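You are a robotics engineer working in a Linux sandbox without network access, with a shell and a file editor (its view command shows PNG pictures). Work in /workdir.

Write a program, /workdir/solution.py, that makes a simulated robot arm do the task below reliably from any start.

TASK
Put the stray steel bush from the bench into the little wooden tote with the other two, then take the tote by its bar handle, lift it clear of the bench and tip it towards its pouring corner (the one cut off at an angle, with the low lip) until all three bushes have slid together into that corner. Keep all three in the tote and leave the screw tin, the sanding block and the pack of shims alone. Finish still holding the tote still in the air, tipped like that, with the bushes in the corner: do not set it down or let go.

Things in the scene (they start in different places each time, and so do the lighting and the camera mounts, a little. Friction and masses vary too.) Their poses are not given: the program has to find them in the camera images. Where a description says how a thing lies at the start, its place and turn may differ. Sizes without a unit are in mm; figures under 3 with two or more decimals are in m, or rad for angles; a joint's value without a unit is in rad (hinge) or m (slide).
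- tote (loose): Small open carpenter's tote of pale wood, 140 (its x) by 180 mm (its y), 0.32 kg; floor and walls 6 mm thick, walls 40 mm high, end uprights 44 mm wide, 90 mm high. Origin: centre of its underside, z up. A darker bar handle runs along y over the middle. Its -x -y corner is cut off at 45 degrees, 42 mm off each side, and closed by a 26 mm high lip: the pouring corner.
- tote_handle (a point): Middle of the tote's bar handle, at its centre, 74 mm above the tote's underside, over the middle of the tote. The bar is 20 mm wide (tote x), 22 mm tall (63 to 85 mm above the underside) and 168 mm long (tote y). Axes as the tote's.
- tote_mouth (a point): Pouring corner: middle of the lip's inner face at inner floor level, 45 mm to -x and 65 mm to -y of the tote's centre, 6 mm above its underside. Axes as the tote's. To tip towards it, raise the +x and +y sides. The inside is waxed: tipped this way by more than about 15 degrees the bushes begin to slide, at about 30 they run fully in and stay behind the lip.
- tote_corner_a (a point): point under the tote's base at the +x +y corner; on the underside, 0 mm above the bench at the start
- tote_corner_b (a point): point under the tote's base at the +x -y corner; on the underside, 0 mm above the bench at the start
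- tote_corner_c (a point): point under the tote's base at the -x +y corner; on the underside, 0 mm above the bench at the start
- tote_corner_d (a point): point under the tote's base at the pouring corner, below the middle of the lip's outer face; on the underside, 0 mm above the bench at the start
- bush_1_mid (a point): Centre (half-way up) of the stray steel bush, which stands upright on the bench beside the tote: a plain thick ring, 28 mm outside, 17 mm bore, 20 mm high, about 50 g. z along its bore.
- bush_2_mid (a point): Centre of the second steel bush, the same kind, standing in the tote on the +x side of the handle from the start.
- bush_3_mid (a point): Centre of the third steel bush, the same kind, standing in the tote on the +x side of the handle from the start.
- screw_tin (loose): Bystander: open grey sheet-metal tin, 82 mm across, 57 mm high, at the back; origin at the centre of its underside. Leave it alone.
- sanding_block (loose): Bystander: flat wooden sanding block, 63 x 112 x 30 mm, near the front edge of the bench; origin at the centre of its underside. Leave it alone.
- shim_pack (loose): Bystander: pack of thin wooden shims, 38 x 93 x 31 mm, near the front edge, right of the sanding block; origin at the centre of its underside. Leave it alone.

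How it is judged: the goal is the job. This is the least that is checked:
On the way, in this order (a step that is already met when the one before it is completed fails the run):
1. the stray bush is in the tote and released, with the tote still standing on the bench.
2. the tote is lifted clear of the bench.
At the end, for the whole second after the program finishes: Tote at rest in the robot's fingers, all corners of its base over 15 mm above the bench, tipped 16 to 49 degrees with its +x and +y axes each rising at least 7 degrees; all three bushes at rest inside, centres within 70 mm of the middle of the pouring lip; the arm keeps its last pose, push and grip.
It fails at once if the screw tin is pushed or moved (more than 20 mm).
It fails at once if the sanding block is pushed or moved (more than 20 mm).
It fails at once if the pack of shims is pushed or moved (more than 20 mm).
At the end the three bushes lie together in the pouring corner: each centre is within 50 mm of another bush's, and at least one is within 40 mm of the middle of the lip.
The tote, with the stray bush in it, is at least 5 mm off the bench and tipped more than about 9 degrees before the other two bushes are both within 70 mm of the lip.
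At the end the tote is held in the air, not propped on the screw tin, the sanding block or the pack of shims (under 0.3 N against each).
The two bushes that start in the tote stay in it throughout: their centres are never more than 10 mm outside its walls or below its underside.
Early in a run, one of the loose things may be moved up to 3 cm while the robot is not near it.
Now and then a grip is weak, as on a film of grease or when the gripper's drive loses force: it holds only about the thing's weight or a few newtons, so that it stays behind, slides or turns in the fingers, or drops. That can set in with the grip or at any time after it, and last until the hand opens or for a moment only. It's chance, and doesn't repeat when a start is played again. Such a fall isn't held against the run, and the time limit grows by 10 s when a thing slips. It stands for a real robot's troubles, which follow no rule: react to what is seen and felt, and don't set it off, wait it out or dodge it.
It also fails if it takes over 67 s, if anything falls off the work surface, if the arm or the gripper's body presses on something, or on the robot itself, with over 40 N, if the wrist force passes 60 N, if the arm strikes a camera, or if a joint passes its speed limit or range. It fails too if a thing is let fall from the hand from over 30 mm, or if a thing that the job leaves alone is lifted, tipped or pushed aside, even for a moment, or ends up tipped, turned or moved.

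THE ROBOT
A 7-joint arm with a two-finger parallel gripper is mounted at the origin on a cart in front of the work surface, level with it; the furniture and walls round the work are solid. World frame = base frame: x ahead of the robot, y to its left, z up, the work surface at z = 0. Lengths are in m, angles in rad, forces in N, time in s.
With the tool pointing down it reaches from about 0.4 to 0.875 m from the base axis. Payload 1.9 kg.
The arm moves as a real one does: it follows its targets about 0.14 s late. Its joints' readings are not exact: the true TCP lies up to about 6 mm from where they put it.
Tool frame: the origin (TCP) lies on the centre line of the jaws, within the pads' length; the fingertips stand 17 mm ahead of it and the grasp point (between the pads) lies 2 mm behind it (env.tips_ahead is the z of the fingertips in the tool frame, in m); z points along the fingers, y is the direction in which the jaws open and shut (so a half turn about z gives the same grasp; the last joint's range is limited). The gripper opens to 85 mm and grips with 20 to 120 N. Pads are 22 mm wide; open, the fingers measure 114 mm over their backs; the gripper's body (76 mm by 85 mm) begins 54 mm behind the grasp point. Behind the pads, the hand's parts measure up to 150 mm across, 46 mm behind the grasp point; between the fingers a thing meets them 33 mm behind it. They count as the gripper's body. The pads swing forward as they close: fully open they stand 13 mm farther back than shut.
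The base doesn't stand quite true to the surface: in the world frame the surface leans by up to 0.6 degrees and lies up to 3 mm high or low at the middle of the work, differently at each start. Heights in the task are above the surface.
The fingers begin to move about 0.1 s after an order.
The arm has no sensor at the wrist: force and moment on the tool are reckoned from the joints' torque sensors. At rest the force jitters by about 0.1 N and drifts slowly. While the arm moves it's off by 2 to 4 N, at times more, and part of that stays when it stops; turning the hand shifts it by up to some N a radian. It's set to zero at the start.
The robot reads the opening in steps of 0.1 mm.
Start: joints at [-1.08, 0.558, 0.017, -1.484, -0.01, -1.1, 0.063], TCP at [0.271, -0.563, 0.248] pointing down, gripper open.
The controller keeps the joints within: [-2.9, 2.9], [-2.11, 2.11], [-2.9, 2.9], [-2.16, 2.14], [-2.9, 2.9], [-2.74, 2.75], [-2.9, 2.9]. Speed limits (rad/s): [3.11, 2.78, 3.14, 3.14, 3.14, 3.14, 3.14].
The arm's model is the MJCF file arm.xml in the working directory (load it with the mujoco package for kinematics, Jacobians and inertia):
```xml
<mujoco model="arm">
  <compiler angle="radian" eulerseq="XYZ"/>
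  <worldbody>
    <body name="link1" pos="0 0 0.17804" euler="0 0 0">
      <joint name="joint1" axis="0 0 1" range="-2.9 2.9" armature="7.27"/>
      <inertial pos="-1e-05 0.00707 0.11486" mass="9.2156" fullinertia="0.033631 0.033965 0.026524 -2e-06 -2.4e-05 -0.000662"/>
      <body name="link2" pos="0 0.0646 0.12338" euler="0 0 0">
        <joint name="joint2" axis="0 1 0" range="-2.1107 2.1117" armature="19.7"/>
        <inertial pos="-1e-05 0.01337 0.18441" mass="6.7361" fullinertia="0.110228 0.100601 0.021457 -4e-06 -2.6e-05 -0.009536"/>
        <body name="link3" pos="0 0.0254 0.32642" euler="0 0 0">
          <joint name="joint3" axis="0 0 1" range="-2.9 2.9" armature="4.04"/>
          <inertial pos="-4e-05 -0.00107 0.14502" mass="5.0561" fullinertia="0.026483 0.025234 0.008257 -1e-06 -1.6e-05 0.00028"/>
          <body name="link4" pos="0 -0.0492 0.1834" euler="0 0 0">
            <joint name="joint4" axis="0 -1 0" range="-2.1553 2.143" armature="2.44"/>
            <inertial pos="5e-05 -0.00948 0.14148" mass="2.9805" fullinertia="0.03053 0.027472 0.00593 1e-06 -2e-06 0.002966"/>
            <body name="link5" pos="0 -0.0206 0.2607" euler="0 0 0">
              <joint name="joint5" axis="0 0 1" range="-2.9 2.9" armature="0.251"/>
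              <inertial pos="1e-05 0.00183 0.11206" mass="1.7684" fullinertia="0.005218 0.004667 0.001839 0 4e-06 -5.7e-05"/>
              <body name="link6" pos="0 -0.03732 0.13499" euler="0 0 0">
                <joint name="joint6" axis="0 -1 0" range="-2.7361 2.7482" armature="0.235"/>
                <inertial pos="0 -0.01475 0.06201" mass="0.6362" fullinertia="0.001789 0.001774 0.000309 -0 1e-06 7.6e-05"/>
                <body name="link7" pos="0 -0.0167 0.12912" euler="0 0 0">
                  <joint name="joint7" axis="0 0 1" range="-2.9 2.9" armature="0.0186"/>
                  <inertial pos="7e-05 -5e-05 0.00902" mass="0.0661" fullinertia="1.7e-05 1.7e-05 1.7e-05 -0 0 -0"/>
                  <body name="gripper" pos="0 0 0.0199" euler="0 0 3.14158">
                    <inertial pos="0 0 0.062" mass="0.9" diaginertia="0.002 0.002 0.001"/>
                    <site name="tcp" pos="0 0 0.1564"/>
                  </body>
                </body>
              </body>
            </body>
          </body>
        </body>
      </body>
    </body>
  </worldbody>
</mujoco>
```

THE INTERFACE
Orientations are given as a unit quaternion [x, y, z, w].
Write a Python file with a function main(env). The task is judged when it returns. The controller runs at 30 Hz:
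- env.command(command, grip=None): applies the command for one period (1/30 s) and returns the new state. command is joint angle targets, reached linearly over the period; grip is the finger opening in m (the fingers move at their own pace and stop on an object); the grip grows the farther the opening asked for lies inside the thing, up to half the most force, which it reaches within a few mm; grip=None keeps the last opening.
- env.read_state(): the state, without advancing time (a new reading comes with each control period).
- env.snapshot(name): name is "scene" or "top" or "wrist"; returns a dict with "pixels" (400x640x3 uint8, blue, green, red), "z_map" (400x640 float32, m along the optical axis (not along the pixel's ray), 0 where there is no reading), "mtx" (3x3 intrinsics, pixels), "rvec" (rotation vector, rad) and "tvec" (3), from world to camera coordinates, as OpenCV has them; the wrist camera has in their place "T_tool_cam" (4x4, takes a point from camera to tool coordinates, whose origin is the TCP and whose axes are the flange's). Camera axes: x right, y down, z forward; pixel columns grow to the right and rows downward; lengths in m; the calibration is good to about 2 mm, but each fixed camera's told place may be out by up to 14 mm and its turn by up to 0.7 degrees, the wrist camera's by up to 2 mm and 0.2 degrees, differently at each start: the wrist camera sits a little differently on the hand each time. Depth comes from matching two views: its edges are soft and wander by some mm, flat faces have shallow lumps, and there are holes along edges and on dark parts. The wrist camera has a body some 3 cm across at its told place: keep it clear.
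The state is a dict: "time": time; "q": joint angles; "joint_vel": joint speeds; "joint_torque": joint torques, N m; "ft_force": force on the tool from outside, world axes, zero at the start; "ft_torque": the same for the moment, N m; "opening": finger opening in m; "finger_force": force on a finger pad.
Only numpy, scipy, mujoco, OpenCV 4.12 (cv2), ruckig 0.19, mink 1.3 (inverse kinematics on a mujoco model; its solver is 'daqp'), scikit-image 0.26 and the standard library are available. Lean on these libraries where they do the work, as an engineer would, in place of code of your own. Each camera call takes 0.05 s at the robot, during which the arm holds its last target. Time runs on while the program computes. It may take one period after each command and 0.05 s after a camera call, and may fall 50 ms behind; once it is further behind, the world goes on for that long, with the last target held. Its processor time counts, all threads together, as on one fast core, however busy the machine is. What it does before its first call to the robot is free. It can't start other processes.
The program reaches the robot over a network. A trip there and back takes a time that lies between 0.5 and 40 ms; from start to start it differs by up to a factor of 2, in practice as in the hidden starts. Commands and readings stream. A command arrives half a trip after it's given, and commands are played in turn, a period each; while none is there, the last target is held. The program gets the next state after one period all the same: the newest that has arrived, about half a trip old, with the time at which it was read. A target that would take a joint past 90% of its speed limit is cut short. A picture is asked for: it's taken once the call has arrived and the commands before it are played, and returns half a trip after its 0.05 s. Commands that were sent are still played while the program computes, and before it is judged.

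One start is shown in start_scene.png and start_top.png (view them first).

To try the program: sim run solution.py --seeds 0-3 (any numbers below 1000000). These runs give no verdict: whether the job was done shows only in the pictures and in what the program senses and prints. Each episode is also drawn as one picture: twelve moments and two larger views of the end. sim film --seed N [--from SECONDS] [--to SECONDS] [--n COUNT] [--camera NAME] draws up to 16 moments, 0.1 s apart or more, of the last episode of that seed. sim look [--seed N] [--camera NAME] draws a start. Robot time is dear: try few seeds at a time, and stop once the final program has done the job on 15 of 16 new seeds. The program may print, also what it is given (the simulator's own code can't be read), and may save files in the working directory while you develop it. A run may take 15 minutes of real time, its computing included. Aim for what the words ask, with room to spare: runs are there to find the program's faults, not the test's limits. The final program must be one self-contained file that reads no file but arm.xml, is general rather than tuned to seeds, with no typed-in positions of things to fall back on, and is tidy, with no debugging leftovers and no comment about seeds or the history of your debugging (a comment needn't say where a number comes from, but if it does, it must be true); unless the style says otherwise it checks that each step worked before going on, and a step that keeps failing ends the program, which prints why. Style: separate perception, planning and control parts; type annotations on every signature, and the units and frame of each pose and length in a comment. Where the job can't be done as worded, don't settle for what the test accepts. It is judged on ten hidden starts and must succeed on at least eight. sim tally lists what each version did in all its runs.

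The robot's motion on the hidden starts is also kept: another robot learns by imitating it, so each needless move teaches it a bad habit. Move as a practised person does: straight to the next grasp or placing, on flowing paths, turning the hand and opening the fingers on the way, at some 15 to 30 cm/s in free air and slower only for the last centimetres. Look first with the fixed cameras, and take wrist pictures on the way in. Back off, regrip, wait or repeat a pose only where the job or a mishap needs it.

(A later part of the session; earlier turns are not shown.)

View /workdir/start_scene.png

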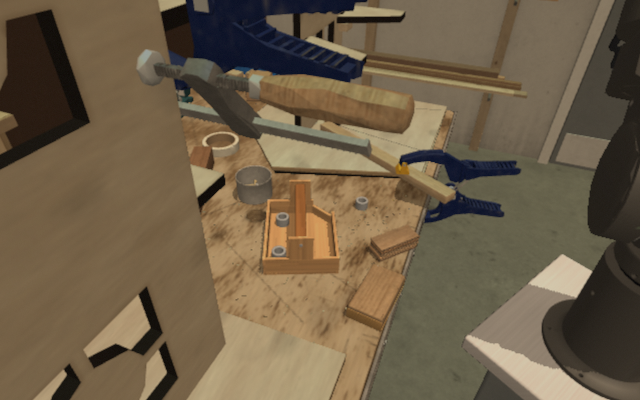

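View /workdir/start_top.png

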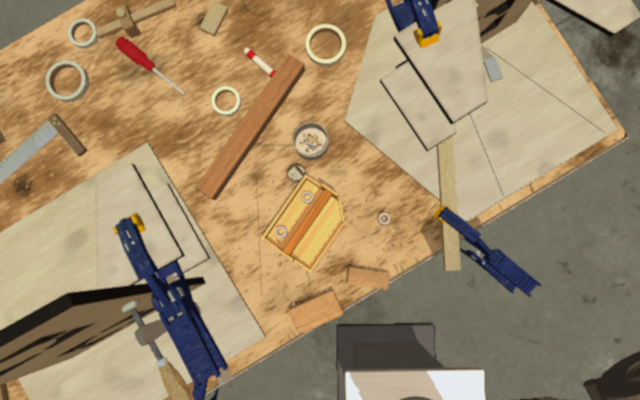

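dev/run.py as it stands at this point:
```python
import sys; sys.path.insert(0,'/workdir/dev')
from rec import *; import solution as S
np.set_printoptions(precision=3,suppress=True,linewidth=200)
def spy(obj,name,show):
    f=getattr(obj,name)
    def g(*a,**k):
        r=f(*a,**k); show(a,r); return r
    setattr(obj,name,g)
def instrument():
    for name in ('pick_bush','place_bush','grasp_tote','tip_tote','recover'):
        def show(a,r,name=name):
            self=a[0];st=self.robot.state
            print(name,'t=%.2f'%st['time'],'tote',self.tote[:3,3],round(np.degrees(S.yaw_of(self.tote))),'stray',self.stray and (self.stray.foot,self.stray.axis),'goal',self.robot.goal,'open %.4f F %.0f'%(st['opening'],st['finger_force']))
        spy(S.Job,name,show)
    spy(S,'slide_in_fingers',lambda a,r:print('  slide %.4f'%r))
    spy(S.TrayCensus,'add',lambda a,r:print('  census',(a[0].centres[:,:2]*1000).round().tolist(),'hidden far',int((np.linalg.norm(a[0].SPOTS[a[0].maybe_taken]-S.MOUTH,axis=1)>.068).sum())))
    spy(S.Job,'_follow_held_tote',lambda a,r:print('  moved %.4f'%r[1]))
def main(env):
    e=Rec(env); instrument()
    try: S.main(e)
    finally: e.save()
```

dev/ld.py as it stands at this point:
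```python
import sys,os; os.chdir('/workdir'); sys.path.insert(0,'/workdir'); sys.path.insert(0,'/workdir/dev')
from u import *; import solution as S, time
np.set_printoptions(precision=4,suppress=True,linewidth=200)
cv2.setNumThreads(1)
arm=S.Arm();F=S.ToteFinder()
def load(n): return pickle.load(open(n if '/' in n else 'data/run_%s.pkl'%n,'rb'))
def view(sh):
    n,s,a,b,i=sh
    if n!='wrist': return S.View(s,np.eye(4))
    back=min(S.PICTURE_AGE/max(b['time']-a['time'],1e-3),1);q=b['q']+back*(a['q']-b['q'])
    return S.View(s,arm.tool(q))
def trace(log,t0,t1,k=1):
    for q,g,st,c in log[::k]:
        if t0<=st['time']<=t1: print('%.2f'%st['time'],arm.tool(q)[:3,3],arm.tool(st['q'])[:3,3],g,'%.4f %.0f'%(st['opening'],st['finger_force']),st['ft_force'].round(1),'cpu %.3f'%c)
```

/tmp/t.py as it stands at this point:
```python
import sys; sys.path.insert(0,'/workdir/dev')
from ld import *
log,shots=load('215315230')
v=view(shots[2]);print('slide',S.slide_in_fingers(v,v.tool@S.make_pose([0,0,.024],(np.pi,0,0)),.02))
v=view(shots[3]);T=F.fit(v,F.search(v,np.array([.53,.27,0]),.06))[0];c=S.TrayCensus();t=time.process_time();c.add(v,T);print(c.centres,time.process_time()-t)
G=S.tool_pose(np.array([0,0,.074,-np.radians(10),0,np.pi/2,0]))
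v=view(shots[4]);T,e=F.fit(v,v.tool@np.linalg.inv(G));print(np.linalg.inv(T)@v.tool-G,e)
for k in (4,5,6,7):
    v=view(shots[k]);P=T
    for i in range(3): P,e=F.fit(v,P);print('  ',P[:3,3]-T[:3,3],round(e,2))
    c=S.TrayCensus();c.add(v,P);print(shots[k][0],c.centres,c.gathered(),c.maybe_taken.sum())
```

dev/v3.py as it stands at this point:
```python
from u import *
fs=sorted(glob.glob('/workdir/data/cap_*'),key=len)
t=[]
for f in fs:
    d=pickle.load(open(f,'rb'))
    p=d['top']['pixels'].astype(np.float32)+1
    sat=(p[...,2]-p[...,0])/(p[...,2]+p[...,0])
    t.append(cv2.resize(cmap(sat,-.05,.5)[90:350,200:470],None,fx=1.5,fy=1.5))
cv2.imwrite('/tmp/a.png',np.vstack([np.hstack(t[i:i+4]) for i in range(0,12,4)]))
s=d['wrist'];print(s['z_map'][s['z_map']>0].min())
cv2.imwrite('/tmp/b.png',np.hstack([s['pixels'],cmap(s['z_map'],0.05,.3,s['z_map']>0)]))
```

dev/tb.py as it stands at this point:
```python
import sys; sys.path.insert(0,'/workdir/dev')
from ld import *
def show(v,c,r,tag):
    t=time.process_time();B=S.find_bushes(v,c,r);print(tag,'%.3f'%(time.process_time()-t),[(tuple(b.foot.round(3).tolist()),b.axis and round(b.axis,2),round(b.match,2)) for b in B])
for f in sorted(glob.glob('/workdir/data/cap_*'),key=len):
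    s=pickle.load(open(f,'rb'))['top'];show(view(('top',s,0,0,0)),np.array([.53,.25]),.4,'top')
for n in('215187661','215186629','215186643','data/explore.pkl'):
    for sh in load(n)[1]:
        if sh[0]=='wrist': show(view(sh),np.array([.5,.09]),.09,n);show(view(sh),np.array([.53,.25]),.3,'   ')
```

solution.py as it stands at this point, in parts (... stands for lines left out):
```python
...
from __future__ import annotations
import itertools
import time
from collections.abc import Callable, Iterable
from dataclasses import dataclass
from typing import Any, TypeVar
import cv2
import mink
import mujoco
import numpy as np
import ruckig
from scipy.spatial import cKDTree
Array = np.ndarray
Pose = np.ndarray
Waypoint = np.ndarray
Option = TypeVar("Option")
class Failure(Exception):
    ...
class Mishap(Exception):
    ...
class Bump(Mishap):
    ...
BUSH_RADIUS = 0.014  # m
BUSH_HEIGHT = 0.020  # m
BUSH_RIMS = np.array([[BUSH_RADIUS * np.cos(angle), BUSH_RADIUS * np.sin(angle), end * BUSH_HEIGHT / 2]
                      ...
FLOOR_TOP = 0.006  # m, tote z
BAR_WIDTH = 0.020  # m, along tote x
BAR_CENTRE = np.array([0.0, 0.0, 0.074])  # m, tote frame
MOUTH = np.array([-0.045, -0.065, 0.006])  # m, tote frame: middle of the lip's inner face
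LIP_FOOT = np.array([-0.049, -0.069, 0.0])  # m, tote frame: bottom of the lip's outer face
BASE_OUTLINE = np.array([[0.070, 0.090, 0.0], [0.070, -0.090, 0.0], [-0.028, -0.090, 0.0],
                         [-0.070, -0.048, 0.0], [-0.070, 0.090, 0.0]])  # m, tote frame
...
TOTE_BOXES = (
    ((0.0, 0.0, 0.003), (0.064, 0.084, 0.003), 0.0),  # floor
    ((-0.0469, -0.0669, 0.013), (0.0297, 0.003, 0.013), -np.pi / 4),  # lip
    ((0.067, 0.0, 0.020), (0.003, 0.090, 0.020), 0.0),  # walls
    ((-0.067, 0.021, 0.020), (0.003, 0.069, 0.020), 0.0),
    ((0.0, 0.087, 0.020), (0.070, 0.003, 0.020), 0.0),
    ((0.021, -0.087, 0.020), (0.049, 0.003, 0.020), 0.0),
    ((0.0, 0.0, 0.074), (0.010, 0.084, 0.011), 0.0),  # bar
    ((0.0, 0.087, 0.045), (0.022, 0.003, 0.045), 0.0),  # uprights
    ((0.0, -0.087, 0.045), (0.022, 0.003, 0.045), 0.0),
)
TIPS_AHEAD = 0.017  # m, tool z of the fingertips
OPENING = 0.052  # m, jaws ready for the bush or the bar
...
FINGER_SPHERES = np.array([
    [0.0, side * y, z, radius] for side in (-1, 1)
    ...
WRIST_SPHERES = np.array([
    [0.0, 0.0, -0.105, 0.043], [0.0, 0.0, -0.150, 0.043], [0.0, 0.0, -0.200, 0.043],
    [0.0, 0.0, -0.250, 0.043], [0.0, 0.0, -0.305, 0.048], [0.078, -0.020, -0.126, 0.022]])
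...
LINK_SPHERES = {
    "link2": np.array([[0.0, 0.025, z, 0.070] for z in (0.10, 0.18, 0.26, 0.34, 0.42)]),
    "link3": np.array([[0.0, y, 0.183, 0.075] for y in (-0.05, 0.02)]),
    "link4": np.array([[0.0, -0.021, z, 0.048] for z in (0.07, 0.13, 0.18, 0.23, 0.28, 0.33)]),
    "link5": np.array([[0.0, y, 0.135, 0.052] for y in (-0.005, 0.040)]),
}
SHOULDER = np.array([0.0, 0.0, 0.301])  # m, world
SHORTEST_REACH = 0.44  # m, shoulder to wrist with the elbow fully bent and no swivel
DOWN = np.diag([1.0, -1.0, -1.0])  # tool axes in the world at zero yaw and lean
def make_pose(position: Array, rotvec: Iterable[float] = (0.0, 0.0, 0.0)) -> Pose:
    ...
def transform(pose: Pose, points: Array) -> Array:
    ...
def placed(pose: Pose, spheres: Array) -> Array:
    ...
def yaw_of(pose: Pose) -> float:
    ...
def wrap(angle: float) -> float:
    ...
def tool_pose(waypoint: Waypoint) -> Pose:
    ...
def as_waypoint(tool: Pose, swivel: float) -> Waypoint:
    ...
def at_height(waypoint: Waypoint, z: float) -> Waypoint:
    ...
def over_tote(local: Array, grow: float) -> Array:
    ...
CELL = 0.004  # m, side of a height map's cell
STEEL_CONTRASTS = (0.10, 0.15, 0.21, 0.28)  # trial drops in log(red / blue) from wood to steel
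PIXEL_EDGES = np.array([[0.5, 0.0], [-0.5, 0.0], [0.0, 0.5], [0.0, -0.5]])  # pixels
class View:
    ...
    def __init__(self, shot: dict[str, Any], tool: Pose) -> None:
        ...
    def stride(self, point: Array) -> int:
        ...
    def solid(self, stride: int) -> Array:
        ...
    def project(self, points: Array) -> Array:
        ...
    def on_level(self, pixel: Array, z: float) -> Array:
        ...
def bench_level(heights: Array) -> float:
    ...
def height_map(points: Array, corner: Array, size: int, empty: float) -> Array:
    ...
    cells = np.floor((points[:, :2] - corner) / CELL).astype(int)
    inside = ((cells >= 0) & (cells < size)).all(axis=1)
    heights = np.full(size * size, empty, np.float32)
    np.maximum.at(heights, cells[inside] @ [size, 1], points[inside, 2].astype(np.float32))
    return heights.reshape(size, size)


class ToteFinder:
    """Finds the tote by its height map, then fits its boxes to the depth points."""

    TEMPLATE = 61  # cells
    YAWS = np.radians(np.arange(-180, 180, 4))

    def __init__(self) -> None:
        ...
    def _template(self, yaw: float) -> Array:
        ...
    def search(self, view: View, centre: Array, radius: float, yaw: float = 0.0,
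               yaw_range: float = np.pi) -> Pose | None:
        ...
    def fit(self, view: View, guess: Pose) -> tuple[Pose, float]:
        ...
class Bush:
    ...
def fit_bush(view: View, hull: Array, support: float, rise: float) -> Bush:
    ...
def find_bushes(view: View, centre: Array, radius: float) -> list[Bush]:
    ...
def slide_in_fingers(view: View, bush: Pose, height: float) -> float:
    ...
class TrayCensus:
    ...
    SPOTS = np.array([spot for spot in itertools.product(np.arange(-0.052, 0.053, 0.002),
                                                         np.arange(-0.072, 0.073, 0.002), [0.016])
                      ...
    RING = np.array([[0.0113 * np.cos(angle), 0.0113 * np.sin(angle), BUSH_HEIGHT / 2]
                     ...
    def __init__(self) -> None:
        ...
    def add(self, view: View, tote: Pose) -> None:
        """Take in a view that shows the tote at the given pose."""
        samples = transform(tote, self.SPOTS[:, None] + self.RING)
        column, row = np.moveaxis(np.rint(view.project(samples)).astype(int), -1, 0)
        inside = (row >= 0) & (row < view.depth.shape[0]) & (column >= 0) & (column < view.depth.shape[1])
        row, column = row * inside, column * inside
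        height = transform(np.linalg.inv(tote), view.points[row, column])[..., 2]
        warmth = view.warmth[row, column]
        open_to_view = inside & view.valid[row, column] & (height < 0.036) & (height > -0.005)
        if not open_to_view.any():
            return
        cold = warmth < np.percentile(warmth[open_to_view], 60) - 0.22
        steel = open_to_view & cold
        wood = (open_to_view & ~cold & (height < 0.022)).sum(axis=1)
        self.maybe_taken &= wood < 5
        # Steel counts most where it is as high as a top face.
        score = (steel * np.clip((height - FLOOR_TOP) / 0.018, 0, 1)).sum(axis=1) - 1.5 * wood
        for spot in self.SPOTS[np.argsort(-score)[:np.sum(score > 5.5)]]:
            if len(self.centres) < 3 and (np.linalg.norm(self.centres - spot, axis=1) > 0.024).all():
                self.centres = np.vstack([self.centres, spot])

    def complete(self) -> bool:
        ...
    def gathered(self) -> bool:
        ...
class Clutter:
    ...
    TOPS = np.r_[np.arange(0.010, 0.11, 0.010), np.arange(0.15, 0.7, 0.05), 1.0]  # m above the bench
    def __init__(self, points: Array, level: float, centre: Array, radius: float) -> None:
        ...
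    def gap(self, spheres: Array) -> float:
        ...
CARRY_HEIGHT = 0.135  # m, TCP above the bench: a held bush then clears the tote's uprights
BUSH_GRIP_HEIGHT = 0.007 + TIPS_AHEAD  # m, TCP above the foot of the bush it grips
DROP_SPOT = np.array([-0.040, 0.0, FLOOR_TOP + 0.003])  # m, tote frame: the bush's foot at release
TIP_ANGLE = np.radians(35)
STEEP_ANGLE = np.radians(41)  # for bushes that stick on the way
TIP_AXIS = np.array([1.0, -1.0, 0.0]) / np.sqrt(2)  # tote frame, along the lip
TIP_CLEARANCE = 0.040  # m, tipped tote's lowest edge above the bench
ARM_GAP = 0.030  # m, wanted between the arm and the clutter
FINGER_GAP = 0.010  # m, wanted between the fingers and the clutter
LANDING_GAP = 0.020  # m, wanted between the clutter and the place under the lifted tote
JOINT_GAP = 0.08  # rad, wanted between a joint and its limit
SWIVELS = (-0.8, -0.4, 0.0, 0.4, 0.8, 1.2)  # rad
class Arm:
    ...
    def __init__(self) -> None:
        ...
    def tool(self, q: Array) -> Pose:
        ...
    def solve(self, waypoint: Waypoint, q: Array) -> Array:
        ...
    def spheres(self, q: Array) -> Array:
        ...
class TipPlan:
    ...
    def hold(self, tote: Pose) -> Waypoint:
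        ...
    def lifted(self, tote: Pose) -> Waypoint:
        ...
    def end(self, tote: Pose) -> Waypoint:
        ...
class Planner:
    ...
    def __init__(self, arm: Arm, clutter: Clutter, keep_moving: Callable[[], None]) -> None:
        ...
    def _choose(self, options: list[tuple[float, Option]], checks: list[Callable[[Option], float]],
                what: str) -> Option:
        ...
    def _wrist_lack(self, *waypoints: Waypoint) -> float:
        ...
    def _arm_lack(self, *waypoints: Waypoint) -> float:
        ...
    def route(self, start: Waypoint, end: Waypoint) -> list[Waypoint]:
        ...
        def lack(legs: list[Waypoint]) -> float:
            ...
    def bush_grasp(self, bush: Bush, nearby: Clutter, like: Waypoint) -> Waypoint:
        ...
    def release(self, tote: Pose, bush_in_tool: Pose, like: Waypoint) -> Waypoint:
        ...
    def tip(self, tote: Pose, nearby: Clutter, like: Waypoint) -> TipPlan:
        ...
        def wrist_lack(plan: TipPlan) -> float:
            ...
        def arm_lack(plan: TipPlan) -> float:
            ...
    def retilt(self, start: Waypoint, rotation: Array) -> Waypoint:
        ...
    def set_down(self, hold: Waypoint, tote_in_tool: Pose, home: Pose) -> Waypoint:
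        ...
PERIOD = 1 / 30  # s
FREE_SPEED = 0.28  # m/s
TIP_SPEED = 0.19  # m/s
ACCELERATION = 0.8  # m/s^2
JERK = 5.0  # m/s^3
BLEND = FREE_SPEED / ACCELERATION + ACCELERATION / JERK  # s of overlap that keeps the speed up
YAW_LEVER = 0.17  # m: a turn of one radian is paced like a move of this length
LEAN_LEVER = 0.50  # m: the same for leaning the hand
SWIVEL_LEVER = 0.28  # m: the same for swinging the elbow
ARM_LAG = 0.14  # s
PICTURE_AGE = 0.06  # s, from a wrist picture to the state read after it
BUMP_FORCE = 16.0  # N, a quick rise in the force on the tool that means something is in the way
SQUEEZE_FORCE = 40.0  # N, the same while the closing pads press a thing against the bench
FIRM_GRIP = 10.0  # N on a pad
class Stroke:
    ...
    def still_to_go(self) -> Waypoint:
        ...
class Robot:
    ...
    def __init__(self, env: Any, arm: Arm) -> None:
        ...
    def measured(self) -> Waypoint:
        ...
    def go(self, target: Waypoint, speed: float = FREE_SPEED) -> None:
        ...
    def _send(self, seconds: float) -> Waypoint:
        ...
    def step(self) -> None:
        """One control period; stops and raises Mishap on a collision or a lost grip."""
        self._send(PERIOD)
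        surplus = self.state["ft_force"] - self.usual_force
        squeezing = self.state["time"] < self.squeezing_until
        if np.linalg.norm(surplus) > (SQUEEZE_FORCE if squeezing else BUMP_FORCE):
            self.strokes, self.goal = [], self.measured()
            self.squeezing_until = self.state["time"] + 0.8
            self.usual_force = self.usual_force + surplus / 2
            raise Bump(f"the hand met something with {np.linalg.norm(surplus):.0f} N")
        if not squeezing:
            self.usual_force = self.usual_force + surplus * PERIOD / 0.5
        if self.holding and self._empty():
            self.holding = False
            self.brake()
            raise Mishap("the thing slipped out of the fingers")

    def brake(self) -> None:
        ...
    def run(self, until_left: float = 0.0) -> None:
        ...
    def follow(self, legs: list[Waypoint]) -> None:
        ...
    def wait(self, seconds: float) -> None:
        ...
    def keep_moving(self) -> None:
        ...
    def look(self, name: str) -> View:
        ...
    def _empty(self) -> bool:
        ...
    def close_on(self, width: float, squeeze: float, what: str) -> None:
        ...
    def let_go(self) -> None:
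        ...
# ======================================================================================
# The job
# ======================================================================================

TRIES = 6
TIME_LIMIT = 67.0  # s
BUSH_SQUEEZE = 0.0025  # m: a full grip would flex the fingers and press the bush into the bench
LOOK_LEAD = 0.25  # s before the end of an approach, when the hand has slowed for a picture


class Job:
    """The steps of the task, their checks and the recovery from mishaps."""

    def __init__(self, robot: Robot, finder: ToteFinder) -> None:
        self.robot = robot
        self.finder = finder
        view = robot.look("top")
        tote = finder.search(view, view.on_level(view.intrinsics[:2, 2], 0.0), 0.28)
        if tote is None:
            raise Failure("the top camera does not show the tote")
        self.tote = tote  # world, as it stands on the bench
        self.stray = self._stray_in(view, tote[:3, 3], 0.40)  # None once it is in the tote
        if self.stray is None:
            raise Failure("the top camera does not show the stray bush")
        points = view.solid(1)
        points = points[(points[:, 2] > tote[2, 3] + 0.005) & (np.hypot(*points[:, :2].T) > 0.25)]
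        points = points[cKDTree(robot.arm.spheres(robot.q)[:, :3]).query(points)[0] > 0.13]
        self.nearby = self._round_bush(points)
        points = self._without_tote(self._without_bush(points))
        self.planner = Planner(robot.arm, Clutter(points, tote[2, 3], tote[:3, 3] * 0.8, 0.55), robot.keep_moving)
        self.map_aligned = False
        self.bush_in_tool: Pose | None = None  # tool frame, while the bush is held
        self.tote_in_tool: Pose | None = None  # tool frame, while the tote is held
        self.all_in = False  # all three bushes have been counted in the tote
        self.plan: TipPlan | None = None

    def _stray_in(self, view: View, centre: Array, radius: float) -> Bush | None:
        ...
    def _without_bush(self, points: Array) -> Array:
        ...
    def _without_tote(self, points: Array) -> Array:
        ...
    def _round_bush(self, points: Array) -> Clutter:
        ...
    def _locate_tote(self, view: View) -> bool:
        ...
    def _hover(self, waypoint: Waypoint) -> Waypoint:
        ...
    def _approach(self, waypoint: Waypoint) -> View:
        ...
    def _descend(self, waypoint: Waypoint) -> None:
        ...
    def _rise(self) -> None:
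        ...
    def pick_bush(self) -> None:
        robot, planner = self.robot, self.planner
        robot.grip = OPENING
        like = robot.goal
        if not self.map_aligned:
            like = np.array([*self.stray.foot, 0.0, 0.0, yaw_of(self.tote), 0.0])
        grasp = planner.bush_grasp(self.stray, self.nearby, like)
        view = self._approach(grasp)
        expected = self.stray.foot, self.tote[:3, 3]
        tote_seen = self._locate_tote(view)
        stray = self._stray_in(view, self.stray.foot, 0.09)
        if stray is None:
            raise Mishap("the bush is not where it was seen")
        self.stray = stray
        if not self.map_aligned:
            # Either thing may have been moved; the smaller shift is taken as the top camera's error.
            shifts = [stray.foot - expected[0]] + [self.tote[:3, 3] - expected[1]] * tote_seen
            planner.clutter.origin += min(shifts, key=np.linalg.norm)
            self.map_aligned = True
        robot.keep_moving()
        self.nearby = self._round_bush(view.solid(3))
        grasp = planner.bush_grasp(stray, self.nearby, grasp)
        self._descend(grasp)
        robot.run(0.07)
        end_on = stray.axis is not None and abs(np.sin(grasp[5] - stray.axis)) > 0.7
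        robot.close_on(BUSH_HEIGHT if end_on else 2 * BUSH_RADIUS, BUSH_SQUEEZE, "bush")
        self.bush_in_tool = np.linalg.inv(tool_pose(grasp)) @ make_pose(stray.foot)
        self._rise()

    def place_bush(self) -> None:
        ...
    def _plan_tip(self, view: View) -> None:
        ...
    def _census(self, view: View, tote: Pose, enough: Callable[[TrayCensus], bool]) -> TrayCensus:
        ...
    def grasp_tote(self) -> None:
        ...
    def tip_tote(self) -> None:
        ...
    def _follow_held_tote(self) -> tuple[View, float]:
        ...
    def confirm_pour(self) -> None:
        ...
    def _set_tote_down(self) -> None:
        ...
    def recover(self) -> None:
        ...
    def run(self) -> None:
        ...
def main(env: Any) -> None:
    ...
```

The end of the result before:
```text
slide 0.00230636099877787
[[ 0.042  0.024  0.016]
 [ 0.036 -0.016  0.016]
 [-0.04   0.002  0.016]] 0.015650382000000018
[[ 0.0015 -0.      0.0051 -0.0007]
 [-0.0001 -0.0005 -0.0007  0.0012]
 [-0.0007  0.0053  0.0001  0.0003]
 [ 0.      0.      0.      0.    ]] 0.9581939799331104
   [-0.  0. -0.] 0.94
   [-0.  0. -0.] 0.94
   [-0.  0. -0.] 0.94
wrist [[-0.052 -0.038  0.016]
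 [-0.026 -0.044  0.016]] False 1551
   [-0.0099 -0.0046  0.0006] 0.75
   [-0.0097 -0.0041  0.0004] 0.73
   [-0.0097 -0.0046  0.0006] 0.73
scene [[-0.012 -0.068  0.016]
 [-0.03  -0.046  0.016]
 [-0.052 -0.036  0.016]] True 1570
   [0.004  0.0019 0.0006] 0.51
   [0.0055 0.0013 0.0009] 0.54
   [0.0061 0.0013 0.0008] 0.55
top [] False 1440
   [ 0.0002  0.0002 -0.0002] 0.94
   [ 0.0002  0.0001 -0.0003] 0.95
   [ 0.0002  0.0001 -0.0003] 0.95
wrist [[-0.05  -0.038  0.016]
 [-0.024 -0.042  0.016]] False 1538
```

```bash
cd /workdir; sed -i 's/(height < 0.022)).sum/(height < 0.024)).sum/' solution.py; sim run dev/run.py --seeds 1-4
```

```text
seed 1: ran (14.57 s, 0.25 s of it while the program computed)
  peaks (forces smoothed over 0.04 s; joint_speed as a share of its limit): {'wrist_N': 18.97, 'joint_speed': 0.52}
  printed:
    pick_bush t=5.14 tote [ 0.517  0.239 -0.005] 44 stray (array([0.508, 0.063, 0.003]), None) goal [ 0.508  0.063  0.13  -0.    -0.     0.768  0.   ] open 0.0262 F 36
      slide 0.0009
    place_bush t=7.82 tote [0.531 0.216 0.003] 45 stray None goal [ 0.502  0.188  0.138  0.    -0.     0.782  0.   ] open 0.0520 F 0
      census [[-40.0, -2.0], [38.0, -54.0], [34.0, 52.0]] hidden far 559
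    grasp_tote t=10.20 tote [0.531 0.221 0.003] 45 stray None goal [ 0.531  0.221  0.077  0.    -0.    -0.785  0.   ] open 0.0191 F 61
    tip_tote t=12.50 tote [0.531 0.221 0.003] 45 stray None goal [ 0.531  0.164  0.152  0.611 -0.    -0.785  0.   ] open 0.0190 F 61
      moved 0.0013
      moved 0.0004
      census [[-50.0, -14.0], [-48.0, -44.0], [-20.0, -68.0]] hidden far 1244
    Done: tote tipped 35 degrees, 40 mm clear; bushes seen at [52. 23. 27.] mm from the lip.
    /workdir/data/run_215503536.pkl
seed 2: ran (14.57 s, 0.14 s of it while the program computed)
  peaks (forces smoothed over 0.04 s; joint_speed as a share of its limit): {'wrist_N': 17.96, 'joint_speed': 0.63}
  printed:
    pick_bush t=5.06 tote [0.531 0.263 0.003] -40 stray (array([0.531, 0.114, 0.002]), None) goal [ 0.531  0.114  0.138 -0.     0.    -0.698  0.   ] open 0.0263 F 37
      slide 0.0017
    place_bush t=7.88 tote [0.531 0.264 0.003] -40 stray None goal [ 0.5    0.289  0.138  0.    -0.    -0.693  0.8  ] open 0.0520 F 0
      census [[32.0, -30.0], [-40.0, -4.0], [36.0, 48.0]] hidden far 629
    grasp_tote t=10.26 tote [0.533 0.268 0.003] -39 stray None goal [ 0.533  0.268  0.077  0.    -0.    -2.247  0.   ] open 0.0191 F 62
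    tip_tote t=12.56 tote [0.533 0.268 0.003] -39 stray None goal [ 0.523  0.224  0.151  0.066 -0.607 -2.247 -0.8  ] open 0.0190 F 61
      moved 0.0023
      moved 0.0002
      census [[-48.0, -42.0], [-30.0, -24.0], [-22.0, -68.0]] hidden far 1213
    Done: tote tipped 35 degrees, 38 mm clear; bushes seen at [25. 45. 25.] mm from the lip.
    /workdir/data/run_215503840.pkl
seed 3: ran (14.36 s, 0.21 s of it while the program computed)
  peaks (forces smoothed over 0.04 s; joint_speed as a share of its limit): {'wrist_N': 18.12, 'joint_speed': 0.5}
  printed:
    pick_bush t=4.91 tote [0.546 0.236 0.003] 13 stray (array([0.501, 0.058, 0.001]), None) goal [ 0.501  0.058  0.138 -0.    -0.     0.209  0.   ] open 0.0260 F 23
      slide 0.0016
    place_bush t=7.53 tote [0.545 0.237 0.003] 12 stray None goal [ 0.505  0.229  0.138  0.    -0.     0.217  0.   ] open 0.0520 F 0
      census [[34.0, 44.0], [-38.0, -4.0], [42.0, -52.0]] hidden far 547
    grasp_tote t=9.91 tote [0.545 0.242 0.002] 13 stray None goal [ 0.545  0.242  0.076  0.    -0.    -1.338  0.   ] open 0.0191 F 61
    tip_tote t=12.21 tote [0.545 0.242 0.002] 13 stray None goal [ 0.537  0.229  0.151  0.52  -0.32  -1.338  0.   ] open 0.0190 F 62
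      moved 0.0009
      moved 0.0002
      census [[-48.0, -42.0], [-26.0, -28.0]] hidden far 1269
      census [[-48.0, -42.0], [-26.0, -28.0], [-24.0, -66.0]] hidden far 435
    Done: tote tipped 35 degrees, 40 mm clear; bushes seen at [25. 43. 23.] mm from the lip.
    /workdir/data/run_215504903.pkl
seed 4: ran (14.53 s, 0.2 s of it while the program computed)
  peaks (forces smoothed over 0.04 s; joint_speed as a share of its limit): {'wrist_N': 18.48, 'joint_speed': 0.51}
  printed:
    pick_bush t=4.72 tote [ 0.525  0.271 -0.007] -36 stray (array([0.507, 0.009, 0.005]), None) goal [ 0.507  0.009  0.128 -0.     0.    -0.89   0.   ] open 0.0262 F 36
      slide 0.0013
    place_bush t=7.80 tote [0.536 0.259 0.005] -34 stray None goal [ 0.503  0.282  0.14   0.    -0.    -0.598  0.8  ] open 0.0520 F 0
      census [[44.0, -34.0], [-38.0, -2.0], [36.0, 54.0]] hidden far 605
    grasp_tote t=10.22 tote [0.536 0.263 0.005] -33 stray None goal [ 0.536  0.263  0.079  0.    -0.    -2.15   0.   ] open 0.0191 F 62
    tip_tote t=12.52 tote [0.536 0.263 0.005] -33 stray None goal [ 0.493  0.225  0.153  0.58  -0.19  -1.102  0.   ] open 0.0191 F 62
      moved 0.0012
      moved 0.0005
      census [[-46.0, -44.0], [8.0, -70.0], [-22.0, -70.0]] hidden far 1304
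    Done: tote tipped 35 degrees, 40 mm clear; bushes seen at [23. 54. 26.] mm from the lip.
    /workdir/data/run_215505759.pkl
seed 1 drawn, picture: /workdir/pics/film_23_1.png
seed 2 drawn, picture: /workdir/pics/film_23_2.png
seed 3 drawn, picture: /workdir/pics/film_23_3.png
seed 4 drawn, picture: /workdir/pics/film_23_4.png
4 run
```

```bash
cd /workdir; python - <<'E'
s=open('solution.py').read()
def rep(a,b):
    global s
    assert s.count(a)==1,(s.count(a),a); s=s.replace(a,b)
rep('''class ToteFinder:''','''def bench_grain(view: View, centre: Array, cells: int) -> tuple[Array, float]:
    """The bare bench's colour pattern on a square grid round world xy `centre` (m), and its z (m)."""
    steps = (np.arange(cells) - (cells - 1) / 2) * CELL / 2
    grid = np.stack(np.meshgrid(centre[0] + steps, centre[1] + steps, [0.0], indexing="ij"), -1)[:, :, 0]
    heights = np.where(view.valid, view.points[..., 2], np.float32(-1.0))
    for _ in range(2):
        pixels = view.project(grid).astype(np.float32)
        z = cv2.remap(heights, pixels, None, cv2.INTER_NEAREST, borderValue=-1.0)
        grid[..., 2] = level = bench_level(z)
    bare = (np.abs(z - level) < 0.006).astype(np.float32)
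    warmth = cv2.remap(view.warmth, pixels, None, cv2.INTER_LINEAR)
    mean = cv2.blur(warmth * bare, (15, 15)) / (cv2.blur(bare, (15, 15)) + 1e-6)
    return np.clip(warmth - mean, -0.08, 0.08) * bare, level


def camera_error(fixed: View, wrist: View, centre: Array) -> Array:
    """Shift (m, world) from a fixed view's points to the wrist view's, by the grain round `centre`."""
    slack = 20  # grid steps each way
    large, fixed_level = bench_grain(fixed, centre, 140 + 2 * slack)
    small, wrist_level = bench_grain(wrist, centre, 140)
    column, row = cv2.minMaxLoc(cv2.matchTemplate(large, small, cv2.TM_CCORR_NORMED))[3]
    return np.array([(slack - row) * CELL / 2, (slack - column) * CELL / 2, wrist_level - fixed_level])


class ToteFinder:''')
a=s.index('        expected = self.stray.foot');b=s.index('        self.nearby = self._round_bush(view.solid(3))')
s=s[:a]+'''        if self.top_error is None:
            self.top_error = camera_error(self.first_view, view, self.stray.foot)
            planner.clutter.origin += self.top_error
            self.tote = make_pose(self.top_error) @ self.tote
        self._locate_tote(view)
        stray = self._stray_in(view, self.stray.foot, 0.09)
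        if stray is None:
            raise Mishap("the bush is not where it was seen")
        self.stray = stray
'''+s[b:]
rep('if not self.map_aligned:','if self.top_error is None:')
rep('''        self.map_aligned = False
''','''        self.first_view = view
        self.top_error: Array | None = None  # m, world: from the top camera's points to true ones
''')
rep('LOOK_LEAD = 0.25','LOOK_LEAD = 0.2')
open('solution.py','w').write(s)
E
cat > dev/speed.py <<'E'
import sys; sys.path.insert(0,'/workdir/dev')
from ld import *
ims=[]
for n in sys.argv[1:]:
    log,shots=load(n)
    ts=np.array([l[2]['time'] for l in log]);P=np.array([arm.tool(l[2]['q'])[:3,3] for l in log]);V=np.linalg.norm(np.diff(P,axis=0),axis=1)/np.maximum(np.diff(ts),1e-3)
    W=np.array([np.abs(l[2]['joint_vel']).max() for l in log]);O=np.array([l[2]['opening'] for l in log]);Fo=np.array([np.linalg.norm(l[2]['ft_force']) for l in log])
    im=np.full((240,1600,3),255,np.uint8);k=1600/max(ts[-1],14)
    for y,c,t in((V*600,(0,0,255),ts[1:]),(P[:,2]*800,(255,0,0),ts),(W*80,(0,160,0),ts),(O*1000,(0,0,0),ts),(Fo*4,(200,0,200),ts)):
        cv2.polylines(im,[np.c_[t*k,235-y].astype(np.int32)],False,c)
    for s in shots: cv2.line(im,(int(s[2]['time']*k),0),(int(s[2]['time']*k),30),(0,0,0))
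    ims.append(im);print(n,'max cpu',max(l[3] for l in log[1:]),'first',ts[0])
cv2.imwrite('/tmp/a.png',np.vstack(ims))
E
python dev/speed.py 215503536 215503840 215504903 215505759; cat > /tmp/t.py <<'E'
import sys; sys.path.insert(0,'/workdir/dev')
from ld import *
for n in '215503536 215503840 215504903 215505759 215315230'.split():
    log,shots=load(n);v=view(shots[0]);T=F.search(v,np.array([.53,.2,0]),.28);b=S.find_bushes(v,T[:3,3],.4)[-1];w=view(shots[1])
    t=time.process_time();e=S.camera_error(v,w,b.foot);t=time.process_time()-t
    w2=view(shots[2]);T2=F.fit(w2,F.search(w2,T[:3,3],.06))[0]
    print(e,'tote',T2[:3,3]-T[:3,3],'bush',S.find_bushes(w,b.foot,.09)[0].foot-b.foot,t)
E
python /tmp/t.py
```

View /tmp/a.png

View /workdir/pics/film_23_4.png

```text
215503536 max cpu 0.05300892800000012 first 0.2417
215503840 max cpu 0.030057927000000095 first 0.2417
215504903 max cpu 0.03296116199999988 first 0.2583
215505759 max cpu 0.06284370700000008 first 0.2417
[ 0.012  -0.02    0.0108] tote [ 0.0128 -0.0241  0.0089] bush [ 0.0345 -0.0309  0.0097] 0.008337040000000018
[-0.008  -0.006  -0.0101] tote [-0.0109 -0.0084 -0.0142] bush [ 0.0059  0.0067 -0.0108] 0.00838578000000001
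[ 0.002   0.008  -0.0002] tote [ 0.0067  0.0055 -0.0009] bush [ 0.0234  0.0005 -0.0002] 0.007709240999999922
[ 0.016  -0.008   0.0127] tote [ 0.0144 -0.0088  0.0116] bush [ 0.0145 -0.0072  0.0118] 0.00805860100000011
[-0.002  -0.002   0.0005] tote [-0.0048 -0.0015 -0.0012] bush [-0.0031 -0.0003  0.0019] 0.008019959999999937
```

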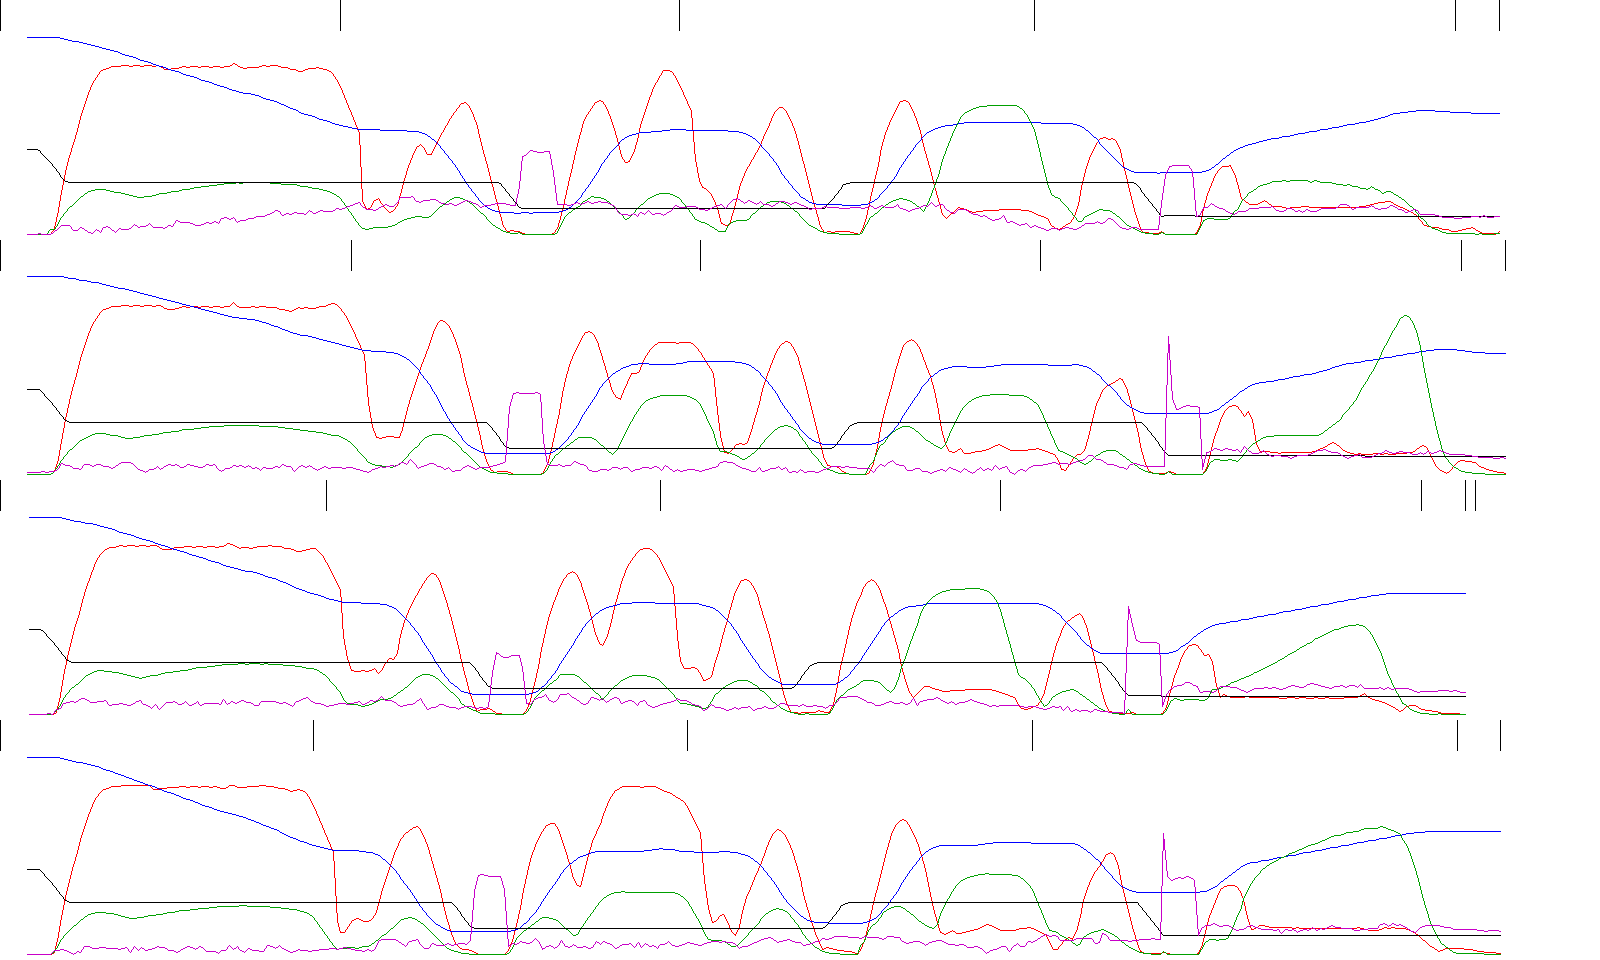

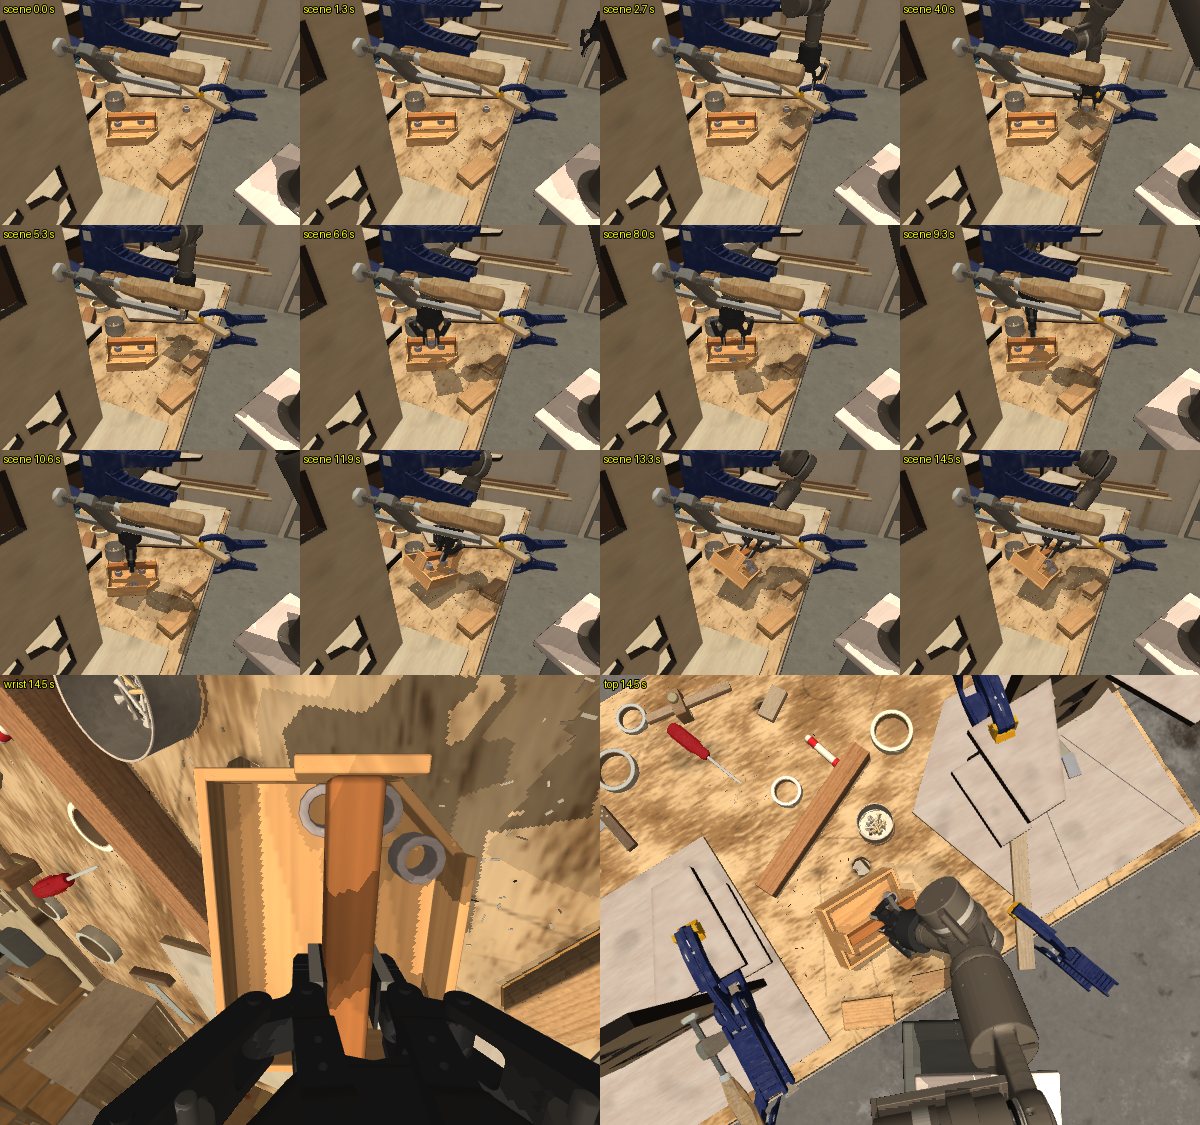

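```bash
cd /workdir; python - <<'E'
s=open('solution.py').read()
def rep(a,b):
    global s
    assert s.count(a)==1,(s.count(a),a); s=s.replace(a,b)
rep('''        self._send(PERIOD)
        surplus = self.state["ft_force"] - self.usual_force
''','''        before = self.state["ft_force"]
        self._send(PERIOD)
        surplus = (self.state["ft_force"] + before) / 2 - self.usual_force
''')
open('solution.py','w').write(s)
E
cat > dev/t7.py <<'E'
import sys; sys.path.insert(0,'/workdir/dev')
from ld import *
from scipy.spatial import cKDTree
from multiprocessing import Pool
np.set_printoptions(precision=2)
fs=sorted(glob.glob('/workdir/data/cap_*'),key=len)
class Env:
    def __init__(s,q): s.q=np.array(q);s.Q=[];s.t=0
    def read_state(s): return dict(q=s.q,time=s.t,ft_force=np.zeros(3),opening=.05,finger_force=0)
    def command(s,q,g): s.q=q.copy();s.Q.append(s.q);s.t+=1/30;return s.read_state()
def one(a):
    f,seed=a;r=np.random.default_rng(seed)
    d=pickle.load(open(f,'rb'));v=S.View(d['top'],np.eye(4))
    T=F.search(v,np.array([.55,.2,0]),.3)
    B=[b for b in S.find_bushes(v,T[:3,3],.35) if not S.over_tote(S.transform(np.linalg.inv(T),b.foot),0)][0]
    P=v.solid(1); q=d['state']['q']
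    P=P[(np.hypot(P[:,0],P[:,1])>.25)&(P[:,2]>T[2,3]+.005)];P=P[cKDTree(arm.spheres(q)[:,:3]).query(P)[0]>.13]
    P=P[np.linalg.norm(P[:,:2]-B.foot[:2],axis=1)>.024];P=P[~S.over_tote(S.transform(np.linalg.inv(T),P),.012)]
    C=S.Clutter(P,T[2,3],np.array([.45,.2,0]),.55)
    ol=np.vstack([np.linspace(a,b,8) for a,b in zip(S.BASE_OUTLINE,np.roll(S.BASE_OUTLINE,1,0))])
    while 1:
        T2=S.make_pose([r.uniform(.44,.60),r.uniform(.19,.32),T[2,3]],(0,0,r.uniform(-1,1)))
        if C.gap(S.placed(T2,np.c_[ol,0*ol[:,0]]))>.01:break
    T=T2;TP=S.transform(T,np.vstack([ol+[0,0,.04],ol*[.95,.95,1]+[0,0,.04],ol*[.9,.9,1]+[0,0,.04]]))
    while 1:
        B=S.Bush(np.array([r.uniform(.42,.58),r.uniform(-.04,.15),T[2,3]]),None,1)
        if C.gap(np.array([[*B.foot,0]]))>.035 and not S.over_tote(S.transform(np.linalg.inv(T),B.foot),.04) and B.foot[0]>.425-.55*(B.foot[1]-.04):break
    N=S.Clutter(np.vstack([P[P[:,2]<.12],TP]),B.foot[2],B.foot,.12)
    pl=S.Planner(arm,C,lambda:None);env=Env(q);R=S.Robot(env,arm);tag=f'{T[:2,3]} {np.degrees(S.yaw_of(T)):.0f} {B.foot[:2]}';H=lambda w:S.at_height(w,T[2,3]+.135)
    try:
        g=pl.bush_grasp(B,N,np.array([*B.foot,0,0,S.yaw_of(T),0]));R.follow(pl.route(R.goal,H(g)));R.run(.2);R.go(g);R.run();R.go(H(g));R.run(.38)
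        rel=pl.release(T,np.linalg.inv(S.tool_pose(g))@S.make_pose(B.foot),g);R.follow(pl.route(R.goal,H(rel)));R.run(.2);R.go(rel);R.run();R.go(H(rel));R.run(.38)
        t=time.process_time();p=pl.tip(T,C,rel);t=time.process_time()-t
        R.follow(pl.route(R.goal,H(p.hold(T))));R.run(.2);R.go(p.hold(T));R.run();n=len(env.Q)
        R.go(p.lifted(T));R.run(.35);R.go(p.end(T),S.TIP_SPEED);R.run()
    except S.Failure as e: return tag,str(e)
    Q=np.array(env.Q);G=[min(C.gap(arm.spheres(q)),C.gap(S.placed(arm.tool(q),S.WRIST_SPHERES))) for q in Q[::2]]
    err=np.abs(arm.tool(Q[-1])-S.tool_pose(p.end(T))).max()
    return tag,dict(gap=min(G),at=np.argmin(G)*2/len(Q),v=np.abs(np.diff(Q,axis=0)).max()*30,room=np.abs(arm.model.jnt_range[None]-Q[...,None]).min(),err=err,cpu=t,T=env.t,rise=p.clearance,side=np.sign(p.grasp[1,0]),swing=S.yaw_of(p.landing),dsw=p.end_swivel-p.grasp_swivel)
if __name__=='__main__':
    with Pool(4) as p: R=p.map(one,[(fs[i%12],i) for i in range(200)])
    for t,r in R:
        if isinstance(r,str): print(t,r)
        elif r['gap']<.012 or r['v']>2.4 or r['err']>.002 or r['cpu']>1.2: print(t,{k:round(float(v),3) for k,v in r.items()})
    for k in R[0][1] if not isinstance(R[0][1],str) else R[1][1]: print(k,np.percentile([r[k] for t,r in R if not isinstance(r,str)],[0,10,50,90,100]).round(3).tolist())
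E
time OMP_NUM_THREADS=1 python dev/t7.py
```

```text
[0.52 0.31] -41 [0.49 0.12] {'gap': 0.032, 'at': 0.496, 'v': 2.793, 'room': 0.055, 'err': 0.0, 'cpu': 0.09, 'T': 11.833, 'rise': 0.04, 'side': 1.0, 'swing': 1.047, 'dsw': -1.2}
[0.48 0.31] -36 [0.45 0.03] {'gap': 0.001, 'at': 0.596, 'v': 1.787, 'room': 0.072, 'err': 0.0, 'cpu': 0.098, 'T': 12.633, 'rise': 0.04, 'side': 1.0, 'swing': 1.047, 'dsw': -1.6}
[0.56 0.27] 24 [0.58 0.04] {'gap': 0.007, 'at': 0.227, 'v': 1.642, 'room': 0.076, 'err': 0.0, 'cpu': 0.063, 'T': 11.167, 'rise': 0.04, 'side': -1.0, 'swing': 0.0, 'dsw': 0.0}
[0.45 0.26] 2 [ 0.46 -0.02] {'gap': 0.029, 'at': 0.685, 'v': 2.476, 'room': 0.082, 'err': 0.0, 'cpu': 0.065, 'T': 11.0, 'rise': 0.04, 'side': -1.0, 'swing': 0.698, 'dsw': 0.0}
[0.54 0.31] -48 [0.52 0.11] {'gap': 0.024, 'at': 0.501, 'v': 2.652, 'room': 0.08, 'err': 0.0, 'cpu': 0.133, 'T': 11.833, 'rise': 0.04, 'side': 1.0, 'swing': 1.047, 'dsw': -1.2}
[0.44 0.28] -19 [0.53 0.12] {'gap': 0.012, 'at': 0.638, 'v': 1.937, 'room': 0.025, 'err': 0.0, 'cpu': 0.828, 'T': 11.8, 'rise': 0.075, 'side': 1.0, 'swing': 1.047, 'dsw': -0.8}
[0.56 0.19] 55 [0.54 0.06] {'gap': 0.03, 'at': 0.975, 'v': 2.501, 'room': 0.162, 'err': 0.0, 'cpu': 0.099, 'T': 10.733, 'rise': 0.04, 'side': -1.0, 'swing': 0.0, 'dsw': 0.0}
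[0.49 0.3 ] -48 [0.58 0.08] {'gap': 0.02, 'at': 0.217, 'v': 2.482, 'room': 0.025, 'err': 0.0, 'cpu': 0.234, 'T': 11.7, 'rise': 0.04, 'side': 1.0, 'swing': 1.047, 'dsw': -1.2}
[0.45 0.26] -14 [0.52 0.01] {'gap': 0.02, 'at': 0.669, 'v': 2.448, 'room': 0.088, 'err': 0.0, 'cpu': 0.076, 'T': 11.167, 'rise': 0.04, 'side': -1.0, 'swing': 1.047, 'dsw': 0.0}
[0.54 0.32] -46 [0.5  0.04] {'gap': 0.03, 'at': 0.35, 'v': 2.861, 'room': 0.088, 'err': 0.0, 'cpu': 0.156, 'T': 12.2, 'rise': 0.04, 'side': 1.0, 'swing': 0.698, 'dsw': -1.6}
[0.46 0.3 ] 34 [0.5  0.12] {'gap': 0.03, 'at': 0.719, 'v': 2.443, 'room': 0.072, 'err': 0.0, 'cpu': 0.073, 'T': 11.133, 'rise': 0.04, 'side': -1.0, 'swing': 0.349, 'dsw': -0.4}
[0.44 0.31] -50 [0.44 0.12] {'gap': 0.01, 'at': 0.458, 'v': 1.854, 'room': 0.025, 'err': 0.0, 'cpu': 0.151, 'T': 13.4, 'rise': 0.04, 'side': 1.0, 'swing': 1.047, 'dsw': -2.0}
[0.46 0.29] 28 [0.56 0.12] {'gap': 0.01, 'at': 0.706, 'v': 2.362, 'room': 0.057, 'err': 0.0, 'cpu': 0.658, 'T': 11.333, 'rise': 0.04, 'side': -1.0, 'swing': 0.349, 'dsw': 0.0}
[0.44 0.31] 33 [0.47 0.09] {'gap': 0.021, 'at': 0.684, 'v': 2.322, 'room': 0.025, 'err': 0.0, 'cpu': 1.661, 'T': 11.4, 'rise': 0.04, 'side': -1.0, 'swing': 0.0, 'dsw': -0.4}
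[0.46 0.29] 5 [0.46 0.12] {'gap': 0.018, 'at': 0.705, 'v': 2.623, 'room': 0.026, 'err': 0.0, 'cpu': 0.188, 'T': 11.067, 'rise': 0.04, 'side': -1.0, 'swing': 0.698, 'dsw': -0.4}
[0.46 0.28] 39 [0.52 0.1 ] {'gap': 0.024, 'at': 0.704, 'v': 2.41, 'room': 0.047, 'err': 0.0, 'cpu': 0.084, 'T': 11.267, 'rise': 0.04, 'side': -1.0, 'swing': 0.0, 'dsw': -1.2}
[0.46 0.32] 17 [0.46 0.08] {'gap': 0.005, 'at': 0.682, 'v': 2.262, 'room': 0.032, 'err': 0.0, 'cpu': 0.794, 'T': 11.433, 'rise': 0.04, 'side': -1.0, 'swing': 0.698, 'dsw': 0.0}
[0.57 0.3 ] -47 [0.51 0.11] {'gap': 0.025, 'at': 0.507, 'v': 2.748, 'room': 0.099, 'err': 0.0, 'cpu': 0.45, 'T': 11.833, 'rise': 0.04, 'side': 1.0, 'swing': 1.047, 'dsw': -1.2}
gap [0.001, 0.021, 0.027, 0.046, 0.07]
at [0.207, 0.217, 0.489, 0.789, 0.988]
v [1.47, 1.609, 1.676, 2.279, 2.861]
room [0.025, 0.025, 0.079, 0.145, 0.192]
err [0.0, 0.0, 0.0, 0.0, 0.0]
cpu [0.055, 0.063, 0.074, 0.191, 1.661]
T [10.633, 10.867, 11.083, 11.6, 13.4]
rise [0.04, 0.04, 0.04, 0.04, 0.075]
side [-1.0, -1.0, -1.0, 1.0, 1.0]
swing [-0.349, 0.0, 0.349, 1.047, 1.047]
dsw [-2.0, -0.84, 0.0, 0.0, 0.4]

real	0m20.596s
user	1m14.380s
sys	0m0.411s
```

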